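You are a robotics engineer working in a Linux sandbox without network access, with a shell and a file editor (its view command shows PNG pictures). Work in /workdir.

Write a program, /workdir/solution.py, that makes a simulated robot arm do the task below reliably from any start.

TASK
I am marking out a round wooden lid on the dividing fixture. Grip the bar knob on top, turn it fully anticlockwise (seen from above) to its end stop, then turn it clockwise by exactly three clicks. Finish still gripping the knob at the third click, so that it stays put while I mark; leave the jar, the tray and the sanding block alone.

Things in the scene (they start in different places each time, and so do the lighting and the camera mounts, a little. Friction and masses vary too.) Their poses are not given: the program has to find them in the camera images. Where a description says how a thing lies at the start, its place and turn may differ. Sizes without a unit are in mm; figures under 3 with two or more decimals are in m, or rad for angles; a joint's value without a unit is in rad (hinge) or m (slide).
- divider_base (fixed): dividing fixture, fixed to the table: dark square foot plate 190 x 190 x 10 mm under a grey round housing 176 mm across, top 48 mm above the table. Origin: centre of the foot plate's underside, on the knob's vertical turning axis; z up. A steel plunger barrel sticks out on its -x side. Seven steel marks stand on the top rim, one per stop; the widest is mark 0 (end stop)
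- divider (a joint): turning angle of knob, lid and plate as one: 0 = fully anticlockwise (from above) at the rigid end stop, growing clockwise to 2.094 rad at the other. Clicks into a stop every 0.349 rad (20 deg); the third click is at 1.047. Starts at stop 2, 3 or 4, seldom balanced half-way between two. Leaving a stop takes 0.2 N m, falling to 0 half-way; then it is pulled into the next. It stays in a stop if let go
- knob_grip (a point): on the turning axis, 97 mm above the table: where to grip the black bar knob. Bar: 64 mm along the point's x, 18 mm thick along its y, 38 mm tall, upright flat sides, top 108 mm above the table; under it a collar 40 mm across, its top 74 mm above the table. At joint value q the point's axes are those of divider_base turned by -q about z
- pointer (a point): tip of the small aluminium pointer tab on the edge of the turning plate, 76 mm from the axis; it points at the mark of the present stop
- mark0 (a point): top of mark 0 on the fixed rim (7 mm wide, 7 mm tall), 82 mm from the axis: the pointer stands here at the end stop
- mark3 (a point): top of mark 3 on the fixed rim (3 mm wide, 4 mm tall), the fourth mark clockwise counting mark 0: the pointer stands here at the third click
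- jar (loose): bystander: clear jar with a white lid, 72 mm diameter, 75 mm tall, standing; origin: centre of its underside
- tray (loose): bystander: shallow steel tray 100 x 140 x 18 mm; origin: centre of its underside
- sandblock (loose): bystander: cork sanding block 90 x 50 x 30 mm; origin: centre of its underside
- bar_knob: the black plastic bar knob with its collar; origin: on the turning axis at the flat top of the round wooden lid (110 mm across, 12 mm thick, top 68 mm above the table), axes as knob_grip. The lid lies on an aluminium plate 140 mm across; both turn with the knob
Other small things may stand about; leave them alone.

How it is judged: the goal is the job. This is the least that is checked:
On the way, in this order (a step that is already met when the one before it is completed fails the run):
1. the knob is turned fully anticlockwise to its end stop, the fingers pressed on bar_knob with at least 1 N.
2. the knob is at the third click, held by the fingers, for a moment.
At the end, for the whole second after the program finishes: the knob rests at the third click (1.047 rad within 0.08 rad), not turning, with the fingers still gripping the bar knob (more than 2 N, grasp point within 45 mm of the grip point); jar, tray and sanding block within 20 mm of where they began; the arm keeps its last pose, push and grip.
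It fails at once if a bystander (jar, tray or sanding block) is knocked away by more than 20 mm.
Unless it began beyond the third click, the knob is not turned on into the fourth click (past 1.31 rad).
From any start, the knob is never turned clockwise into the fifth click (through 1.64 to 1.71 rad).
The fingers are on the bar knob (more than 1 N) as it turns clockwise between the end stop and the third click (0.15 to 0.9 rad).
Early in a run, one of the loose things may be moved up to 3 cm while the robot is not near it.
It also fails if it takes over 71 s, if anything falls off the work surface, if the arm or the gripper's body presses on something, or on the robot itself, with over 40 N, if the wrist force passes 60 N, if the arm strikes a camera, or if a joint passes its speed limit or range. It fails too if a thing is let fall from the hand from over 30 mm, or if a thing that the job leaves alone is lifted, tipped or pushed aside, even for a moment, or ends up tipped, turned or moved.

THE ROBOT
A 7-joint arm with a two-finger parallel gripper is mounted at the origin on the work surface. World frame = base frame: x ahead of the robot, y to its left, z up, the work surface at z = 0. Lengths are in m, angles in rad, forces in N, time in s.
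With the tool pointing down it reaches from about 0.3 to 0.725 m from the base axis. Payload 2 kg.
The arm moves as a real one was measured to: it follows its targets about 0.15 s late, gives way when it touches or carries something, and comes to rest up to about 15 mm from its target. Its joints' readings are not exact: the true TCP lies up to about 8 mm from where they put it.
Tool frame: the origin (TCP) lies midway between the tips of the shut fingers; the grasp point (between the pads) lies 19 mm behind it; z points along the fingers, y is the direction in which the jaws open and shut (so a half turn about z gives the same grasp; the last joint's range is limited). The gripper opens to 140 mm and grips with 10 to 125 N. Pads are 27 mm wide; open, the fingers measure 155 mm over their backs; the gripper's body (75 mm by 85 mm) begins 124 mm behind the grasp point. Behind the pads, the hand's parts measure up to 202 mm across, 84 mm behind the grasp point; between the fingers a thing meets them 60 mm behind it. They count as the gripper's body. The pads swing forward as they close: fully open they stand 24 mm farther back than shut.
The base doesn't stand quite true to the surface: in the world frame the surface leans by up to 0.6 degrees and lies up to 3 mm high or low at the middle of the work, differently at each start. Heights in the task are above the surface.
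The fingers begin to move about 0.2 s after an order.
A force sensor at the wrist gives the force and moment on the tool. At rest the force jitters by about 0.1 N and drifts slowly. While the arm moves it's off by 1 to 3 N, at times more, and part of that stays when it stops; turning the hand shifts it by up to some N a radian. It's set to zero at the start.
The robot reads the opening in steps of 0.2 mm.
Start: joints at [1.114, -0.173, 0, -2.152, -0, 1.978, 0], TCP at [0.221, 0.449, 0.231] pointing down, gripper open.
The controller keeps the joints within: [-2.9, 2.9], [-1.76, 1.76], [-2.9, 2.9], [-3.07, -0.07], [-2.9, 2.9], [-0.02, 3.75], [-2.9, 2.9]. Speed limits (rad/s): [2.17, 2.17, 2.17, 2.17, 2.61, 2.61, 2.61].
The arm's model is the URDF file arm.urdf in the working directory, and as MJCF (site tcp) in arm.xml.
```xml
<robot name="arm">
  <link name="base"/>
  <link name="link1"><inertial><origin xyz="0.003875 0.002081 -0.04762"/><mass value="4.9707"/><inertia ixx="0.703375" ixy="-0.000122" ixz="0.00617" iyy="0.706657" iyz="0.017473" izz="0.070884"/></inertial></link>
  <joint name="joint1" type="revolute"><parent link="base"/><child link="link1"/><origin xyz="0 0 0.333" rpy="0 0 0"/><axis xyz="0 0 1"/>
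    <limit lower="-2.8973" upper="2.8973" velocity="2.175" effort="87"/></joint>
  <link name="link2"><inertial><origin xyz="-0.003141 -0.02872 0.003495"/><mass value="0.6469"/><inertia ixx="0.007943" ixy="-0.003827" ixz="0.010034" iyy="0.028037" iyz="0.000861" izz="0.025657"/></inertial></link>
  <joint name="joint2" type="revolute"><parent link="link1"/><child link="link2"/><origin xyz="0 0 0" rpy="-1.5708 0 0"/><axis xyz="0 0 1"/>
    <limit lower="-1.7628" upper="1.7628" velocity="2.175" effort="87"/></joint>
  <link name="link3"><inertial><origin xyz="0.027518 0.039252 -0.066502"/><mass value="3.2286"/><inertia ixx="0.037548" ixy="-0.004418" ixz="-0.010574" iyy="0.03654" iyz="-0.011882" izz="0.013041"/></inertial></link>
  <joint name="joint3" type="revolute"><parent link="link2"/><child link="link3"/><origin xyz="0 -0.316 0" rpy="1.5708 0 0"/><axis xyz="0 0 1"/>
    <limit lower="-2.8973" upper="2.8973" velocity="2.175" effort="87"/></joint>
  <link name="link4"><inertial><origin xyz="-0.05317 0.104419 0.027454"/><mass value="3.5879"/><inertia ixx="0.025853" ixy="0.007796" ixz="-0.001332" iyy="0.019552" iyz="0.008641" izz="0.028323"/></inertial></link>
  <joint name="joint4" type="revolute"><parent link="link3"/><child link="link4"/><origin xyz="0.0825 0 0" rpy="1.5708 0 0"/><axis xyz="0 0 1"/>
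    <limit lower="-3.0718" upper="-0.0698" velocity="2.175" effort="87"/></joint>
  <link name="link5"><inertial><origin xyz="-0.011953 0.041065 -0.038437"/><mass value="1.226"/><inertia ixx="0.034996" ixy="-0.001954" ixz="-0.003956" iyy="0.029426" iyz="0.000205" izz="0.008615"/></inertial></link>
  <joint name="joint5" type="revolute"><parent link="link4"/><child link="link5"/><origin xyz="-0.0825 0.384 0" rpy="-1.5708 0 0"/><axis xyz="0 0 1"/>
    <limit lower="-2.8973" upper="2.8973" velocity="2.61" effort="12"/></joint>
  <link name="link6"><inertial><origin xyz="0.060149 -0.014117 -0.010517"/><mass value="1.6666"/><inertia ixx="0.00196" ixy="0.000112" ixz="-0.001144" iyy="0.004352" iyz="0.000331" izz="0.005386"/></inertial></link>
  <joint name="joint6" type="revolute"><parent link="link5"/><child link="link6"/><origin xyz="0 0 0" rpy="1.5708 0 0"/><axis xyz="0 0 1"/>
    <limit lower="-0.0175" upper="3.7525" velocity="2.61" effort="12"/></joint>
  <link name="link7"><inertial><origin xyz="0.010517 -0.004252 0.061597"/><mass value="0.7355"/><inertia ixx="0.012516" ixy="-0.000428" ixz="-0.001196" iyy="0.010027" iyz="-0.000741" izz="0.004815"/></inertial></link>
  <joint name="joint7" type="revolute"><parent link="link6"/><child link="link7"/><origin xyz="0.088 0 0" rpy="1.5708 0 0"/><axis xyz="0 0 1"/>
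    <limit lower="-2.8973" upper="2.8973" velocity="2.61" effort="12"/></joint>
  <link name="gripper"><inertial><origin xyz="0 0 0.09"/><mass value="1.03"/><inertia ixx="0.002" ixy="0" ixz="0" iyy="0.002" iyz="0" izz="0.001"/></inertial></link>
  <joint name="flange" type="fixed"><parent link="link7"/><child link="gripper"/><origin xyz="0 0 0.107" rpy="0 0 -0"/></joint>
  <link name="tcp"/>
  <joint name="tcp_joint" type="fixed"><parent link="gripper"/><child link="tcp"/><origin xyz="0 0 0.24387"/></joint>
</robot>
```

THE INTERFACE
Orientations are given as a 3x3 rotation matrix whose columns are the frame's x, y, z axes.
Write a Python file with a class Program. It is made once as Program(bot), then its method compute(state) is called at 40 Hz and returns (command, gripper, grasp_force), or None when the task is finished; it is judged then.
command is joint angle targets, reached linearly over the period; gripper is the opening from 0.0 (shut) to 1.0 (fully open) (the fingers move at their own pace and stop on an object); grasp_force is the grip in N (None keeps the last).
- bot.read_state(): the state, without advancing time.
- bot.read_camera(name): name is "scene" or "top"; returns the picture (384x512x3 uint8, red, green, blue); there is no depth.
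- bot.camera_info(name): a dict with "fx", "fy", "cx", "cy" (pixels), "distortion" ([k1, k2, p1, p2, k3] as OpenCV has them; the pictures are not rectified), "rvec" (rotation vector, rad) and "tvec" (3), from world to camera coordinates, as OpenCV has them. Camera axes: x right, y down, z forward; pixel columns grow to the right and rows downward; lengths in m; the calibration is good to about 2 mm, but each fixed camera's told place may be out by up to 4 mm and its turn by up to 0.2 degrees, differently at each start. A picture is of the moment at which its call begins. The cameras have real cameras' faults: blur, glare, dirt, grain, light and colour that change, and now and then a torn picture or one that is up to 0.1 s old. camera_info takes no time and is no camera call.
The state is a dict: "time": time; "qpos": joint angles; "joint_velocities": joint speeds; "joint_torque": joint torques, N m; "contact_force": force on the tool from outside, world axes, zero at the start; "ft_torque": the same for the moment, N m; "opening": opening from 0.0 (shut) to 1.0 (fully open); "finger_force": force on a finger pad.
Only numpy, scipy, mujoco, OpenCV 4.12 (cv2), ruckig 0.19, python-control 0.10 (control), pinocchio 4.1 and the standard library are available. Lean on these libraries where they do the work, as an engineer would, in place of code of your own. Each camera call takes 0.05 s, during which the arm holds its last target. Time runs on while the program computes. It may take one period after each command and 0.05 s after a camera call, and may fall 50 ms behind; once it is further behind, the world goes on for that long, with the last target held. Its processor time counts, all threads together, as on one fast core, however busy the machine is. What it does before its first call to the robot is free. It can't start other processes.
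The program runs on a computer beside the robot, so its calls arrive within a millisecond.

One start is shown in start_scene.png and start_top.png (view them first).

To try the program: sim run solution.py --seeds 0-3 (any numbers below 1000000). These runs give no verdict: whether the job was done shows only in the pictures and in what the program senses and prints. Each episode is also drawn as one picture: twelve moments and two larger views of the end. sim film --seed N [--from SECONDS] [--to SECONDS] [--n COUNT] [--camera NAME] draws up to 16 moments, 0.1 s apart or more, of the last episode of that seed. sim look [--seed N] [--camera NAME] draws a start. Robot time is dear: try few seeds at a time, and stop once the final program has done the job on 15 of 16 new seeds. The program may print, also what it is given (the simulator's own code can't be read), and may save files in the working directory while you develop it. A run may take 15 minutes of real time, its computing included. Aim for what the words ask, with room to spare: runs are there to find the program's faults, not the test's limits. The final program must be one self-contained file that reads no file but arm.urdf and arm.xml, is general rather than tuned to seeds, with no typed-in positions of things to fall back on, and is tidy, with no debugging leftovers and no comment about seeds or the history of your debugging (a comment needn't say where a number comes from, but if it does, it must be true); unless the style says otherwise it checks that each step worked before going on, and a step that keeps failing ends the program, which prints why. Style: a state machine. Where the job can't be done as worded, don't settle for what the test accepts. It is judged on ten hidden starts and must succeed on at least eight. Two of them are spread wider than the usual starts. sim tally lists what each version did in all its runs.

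View /workdir/start_scene.png

View /workdir/start_top.png

```bash
cd /workdir; ls -la; cat arm.xml; sim --help; sim run --help; sim look --help; nproc
```

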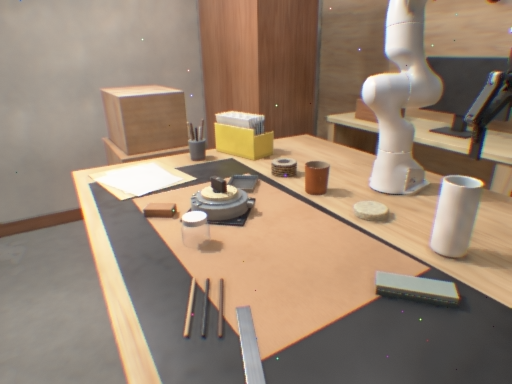

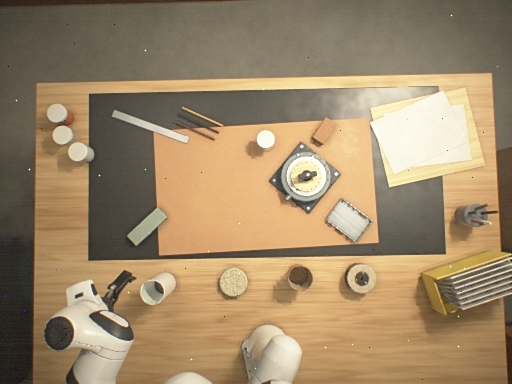

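```text
total 500
drwxr-xr-x  3 agent agent   4096 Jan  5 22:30 .
drwxr-xr-x 23 root  root    4096 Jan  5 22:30 ..
-rw-r--r--  1 agent agent   3564 Jan  1  1970 arm.urdf
-rw-r--r--  1 agent agent   2536 Jan  1  1970 arm.xml
drwxr-xr-x  2 agent agent   4096 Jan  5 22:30 pics
-rw-r--r--  1 agent agent 226153 Jan  1  1970 start_scene.png
-rw-r--r--  1 agent agent 261266 Jan  1  1970 start_top.png
<mujoco model="arm">
  <compiler angle="radian" eulerseq="XYZ"/>
  <worldbody>
    <body name="link1" pos="0 0 0.333" euler="0 0 0">
      <joint name="joint1" axis="0 0 1" range="-2.8973 2.8973" armature="0.178"/>
      <inertial pos="0.003875 0.002081 -0.04762" mass="4.9707" fullinertia="0.703375 0.706657 0.070884 -0.000122 0.00617 0.017473"/>
      <body name="link2" pos="0 0 0" euler="-1.5708 0 0">
        <joint name="joint2" axis="0 0 1" range="-1.7628 1.7628" armature="0.224"/>
        <inertial pos="-0.003141 -0.02872 0.003495" mass="0.6469" fullinertia="0.007943 0.028037 0.025657 -0.003827 0.010034 0.000861"/>
        <body name="link3" pos="0 -0.316 0" euler="1.5708 0 0">
          <joint name="joint3" axis="0 0 1" range="-2.8973 2.8973" armature="0.163"/>
          <inertial pos="0.027518 0.039252 -0.066502" mass="3.2286" fullinertia="0.037548 0.03654 0.013041 -0.004418 -0.010574 -0.011882"/>
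          <body name="link4" pos="0.0825 0 0" euler="1.5708 0 0">
            <joint name="joint4" axis="0 0 1" range="-3.0718 -0.0698" armature="0.0147"/>
            <inertial pos="-0.05317 0.104419 0.027454" mass="3.5879" fullinertia="0.025853 0.019552 0.028323 0.007796 -0.001332 0.008641"/>
            <body name="link5" pos="-0.0825 0.384 0" euler="-1.5708 0 0">
              <joint name="joint5" axis="0 0 1" range="-2.8973 2.8973" armature="0.0793"/>
              <inertial pos="-0.011953 0.041065 -0.038437" mass="1.226" fullinertia="0.034996 0.029426 0.008615 -0.001954 -0.003956 0.000205"/>
              <body name="link6" pos="0 0 0" euler="1.5708 0 0">
                <joint name="joint6" axis="0 0 1" range="-0.0175 3.7525" armature="0.0414"/>
                <inertial pos="0.060149 -0.014117 -0.010517" mass="1.6666" fullinertia="0.00196 0.004352 0.005386 0.000112 -0.001144 0.000331"/>
                <body name="link7" pos="0.088 0 0" euler="1.5708 0 0">
                  <joint name="joint7" axis="0 0 1" range="-2.8973 2.8973" armature="0.0268"/>
                  <inertial pos="0.010517 -0.004252 0.061597" mass="0.7355" fullinertia="0.012516 0.010027 0.004815 -0.000428 -0.001196 -0.000741"/>
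                  <body name="gripper" pos="0 0 0.107" euler="0 0 -0">
                    <inertial pos="0 0 0.090" mass="1.03" diaginertia="0.002 0.002 0.001"/>
                    <site name="tcp" pos="0 0 0.24387"/>
                  </body>
                </body>
              </body>
            </body>
          </body>
        </body>
      </body>
    </body>
  </worldbody>
</mujoco>usage: sim [-h] {run,look,film,tally} ...

positional arguments:
  {run,look,film,tally}

options:
  -h, --help            show this help message and exit
usage: sim run [-h] [--seeds SEEDS] [--film] program

positional arguments:
  program

options:
  -h, --help     show this help message and exit
  --seeds SEEDS
  --film
usage: sim look [-h] [--seed SEED] [--camera CAMERA]

options:
  -h, --help       show this help message and exit
  --seed SEED
  --camera CAMERA
4
```

```bash
cd /workdir; mkdir -p data; cat > grab.py <<'E'
import numpy as np, pickle, os, time
class Program:
    def __init__(s,bot):
        d={n:dict(info=bot.camera_info(n),imgs=[bot.read_camera(n) for _ in range(5)]) for n in('top','scene')}
        d['state']=bot.read_state()
        k=abs(hash(d['top']['imgs'][0].tobytes()))%10**8
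        pickle.dump(d,open(f'data/{k}.pkl','wb'))
        print(k,d['top']['info'],d['scene']['info'],d['state'])
    def compute(s,st): return None
E
time sim run grab.py --seeds 0-3; ls data pics; sim look --seed 5 --camera top; ls pics
```

```text
seed 0: ran (1.8 s)
  peaks (forces smoothed over 0.04 s; joint_speed as a share of its limit): {'wrist_N': 0.07, 'joint_speed': 0.0}
  printed:
    94379135 {'fx': 424.49600000000004, 'fy': 424.49600000000004, 'cx': 255.5, 'cy': 191.5, 'distortion': array([0., 0., 0., 0., 0.]), 'rvec': array([ 2.1749288 , -2.1882032 ,  0.07706827]), 'tvec': array([0.00476275, 0.56089441, 1.50520829])} {'fx': 348.56, 'fy': 348.12800000000004, 'cx': 259.38800000000003, 'cy': 192.5, 'distortion': array([-0.05472,  0.05893, -0.00073,  0.0007 , -0.01938]), 'rvec': array([ 0.60541769,  2.3900652 , -1.47118492]), 'tvec': array([ 0.46767187, -0.05102815,  1.23865984])} {'time': 0.5, 'qpos': array([ 1.11399469e+00, -1.73972267e-01, -1.18190327e-05, -2.15431836e+00,
            3.32964024e-06,  1.97836388e+00,  4.36730698e-06]), 'joint_velocities': array([-1.19969287e-04,  3.54167006e-04,  1.81048705e-05, -1.90402259e-04,
            1.95592913e-04, -4.23505121e-04,  1.35391568e-04]), 'joint_torque': array([-6.43349257e-02, -2.58483480e+01, -2.33060015e-01,  2.43420912e+01,
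            6.33849380e-01,  2.66038435e+00, -1.13513125e-02]), 'contact_force': array([-0.0315264 , -0.08758513,  0.03877754]), 'ft_torque': array([-0.00243241, -0.0067879 ,  0.00153565]), 'finger_force': 0.0, 'opening': 0.9999428571428571}
seed 1: ran (1.8 s)
  peaks (forces smoothed over 0.04 s; joint_speed as a share of its limit): {'wrist_N': 0.03, 'joint_speed': 0.0}
  printed:
    66381132 {'fx': 424.49600000000004, 'fy': 424.49600000000004, 'cx': 255.5, 'cy': 191.5, 'distortion': array([0., 0., 0., 0., 0.]), 'rvec': array([ 2.16207995, -2.2069911 ,  0.08017952]), 'tvec': array([0.02403914, 0.55619646, 1.52786618])} {'fx': 348.56, 'fy': 348.12800000000004, 'cx': 259.38800000000003, 'cy': 192.5, 'distortion': array([-0.05472,  0.05893, -0.00073,  0.0007 , -0.01938]), 'rvec': array([ 0.61850769,  2.34799251, -1.49445234]), 'tvec': array([ 0.45871377, -0.05052378,  1.21589531])} {'time': 0.5, 'qpos': array([ 1.11398941e+00, -1.73977532e-01,  4.59759194e-06, -2.15431493e+00,
           -1.02369224e-05,  1.97837271e+00, -1.01218479e-05]), 'joint_velocities': array([-0.00061009, -0.00140691,  0.0014017 , -0.00086414, -0.00064788,
           -0.00057701,  0.00090262]), 'joint_torque': array([-1.90905092e-01, -2.55999389e+01, -3.84048157e-01,  2.43813677e+01,
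            6.40608802e-01,  2.68704223e+00, -1.43307663e-02]), 'contact_force': array([ 0.07661809, -0.00409123,  0.11147203]), 'ft_torque': array([-0.00608586, -0.01201564, -0.00137186]), 'finger_force': 0.0, 'opening': 0.9999428571428571}
seed 2: ran (1.8 s)
  peaks (forces smoothed over 0.04 s; joint_speed as a share of its limit): {'wrist_N': 0.04, 'joint_speed': 0.0}
  printed:
    91358406 {'fx': 424.49600000000004, 'fy': 424.49600000000004, 'cx': 255.5, 'cy': 191.5, 'distortion': array([0., 0., 0., 0., 0.]), 'rvec': array([ 2.20149326, -2.17299061,  0.10185296]), 'tvec': array([-0.00709523,  0.56108378,  1.52775645])} {'fx': 348.56, 'fy': 348.12800000000004, 'cx': 259.38800000000003, 'cy': 192.5, 'distortion': array([-0.05472,  0.05893, -0.00073,  0.0007 , -0.01938]), 'rvec': array([ 0.64097381,  2.38110098, -1.50695717]), 'tvec': array([ 0.48666097, -0.0656542 ,  1.24249409])} {'time': 0.5, 'qpos': array([ 1.11399472e+00, -1.73964646e-01,  1.68233675e-05, -2.15432020e+00,
            7.08028627e-06,  1.97837193e+00, -1.30005632e-05]), 'joint_velocities': array([-9.14146425e-05, -1.43864260e-04, -2.59451469e-04, -1.15102026e-03,
            9.98711087e-05,  5.08253590e-04,  7.74054357e-04]), 'joint_torque': array([-3.03055068e-02, -2.59089185e+01, -2.03480736e-01,  2.43221980e+01,
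            6.50422300e-01,  2.65272653e+00, -7.19202515e-03]), 'contact_force': array([-0.04011076, -0.00932654, -0.10607784]), 'ft_torque': array([-0.00036635, -0.00224438,  0.00217528]), 'finger_force': 0.0, 'opening': 0.9999428571428571}
seed 3: ran (1.8 s)
  peaks (forces smoothed over 0.04 s; joint_speed as a share of its limit): {'wrist_N': 0.06, 'joint_speed': 0.0}
  printed:
    5931747 {'fx': 424.49600000000004, 'fy': 424.49600000000004, 'cx': 255.5, 'cy': 191.5, 'distortion': array([0., 0., 0., 0., 0.]), 'rvec': array([ 2.20837154, -2.15794105,  0.05964135]), 'tvec': array([0.01549841, 0.5404231 , 1.53182815])} {'fx': 348.56, 'fy': 348.12800000000004, 'cx': 259.38800000000003, 'cy': 192.5, 'distortion': array([-0.05472,  0.05893, -0.00073,  0.0007 , -0.01938]), 'rvec': array([ 0.63790437,  2.38526754, -1.48991954]), 'tvec': array([ 0.48337535, -0.06682007,  1.23077135])} {'time': 0.5, 'qpos': array([ 1.11399320e+00, -1.73970582e-01, -1.48097796e-06, -2.15432264e+00,
            6.93828914e-07,  1.97836722e+00, -2.61726465e-06]), 'joint_velocities': array([-0.0004212 , -0.00022661,  0.00040486, -0.00018337, -0.00027146,
           -0.0003125 ,  0.00032285]), 'joint_torque': array([ 1.94025438e-01, -2.59097409e+01,  6.76375471e-02,  2.43215268e+01,
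            6.48960567e-01,  2.64890837e+00, -1.79585340e-02]), 'contact_force': array([-0.04428666, -0.05375664, -0.08755856]), 'ft_torque': array([ 0.00017949, -0.01134011, -0.00303626]), 'finger_force': 0.0, 'opening': 0.9999428571428571}
4 run
data:
5931747.pkl
66381132.pkl
91358406.pkl
94379135.pkl

pics:
picture: /workdir/pics/look_1.png
look_1.png

real	0m8.628s
user	0m0.031s
sys	0m0.008s
```

```bash
cd /workdir; cd data; mv 94379135.pkl s0.pkl; mv 66381132.pkl s1.pkl; mv 91358406.pkl s2.pkl; mv 5931747.pkl s3.pkl; cd ..
sed -i "s/print(k,.*/print('KEY',k)/" grab.py
sim run grab.py --seeds 4-15 | awk '/^seed/{s=$2+0} /KEY/{system("mv data/"$2".pkl data/s"s".pkl")}'; ls data
cat > v.py <<'E'
import pickle,numpy as np,cv2
for n in('top','scene'):
    ims=[pickle.load(open(f'data/s{i}.pkl','rb'))[n]['imgs'][0] for i in range(16)]
    cv2.imwrite(f'all_{n}.png',np.vstack([np.hstack(ims[i*4:i*4+4]) for i in range(4)])[...,::-1])
E
python3 v.py
```

View /workdir/all_top.png

View /workdir/all_scene.png

```text
s0.pkl
s1.pkl
s10.pkl
s11.pkl
s12.pkl
s13.pkl
s14.pkl
s15.pkl
s2.pkl
s3.pkl
s4.pkl
s5.pkl
s6.pkl
s7.pkl
s8.pkl
s9.pkl
```

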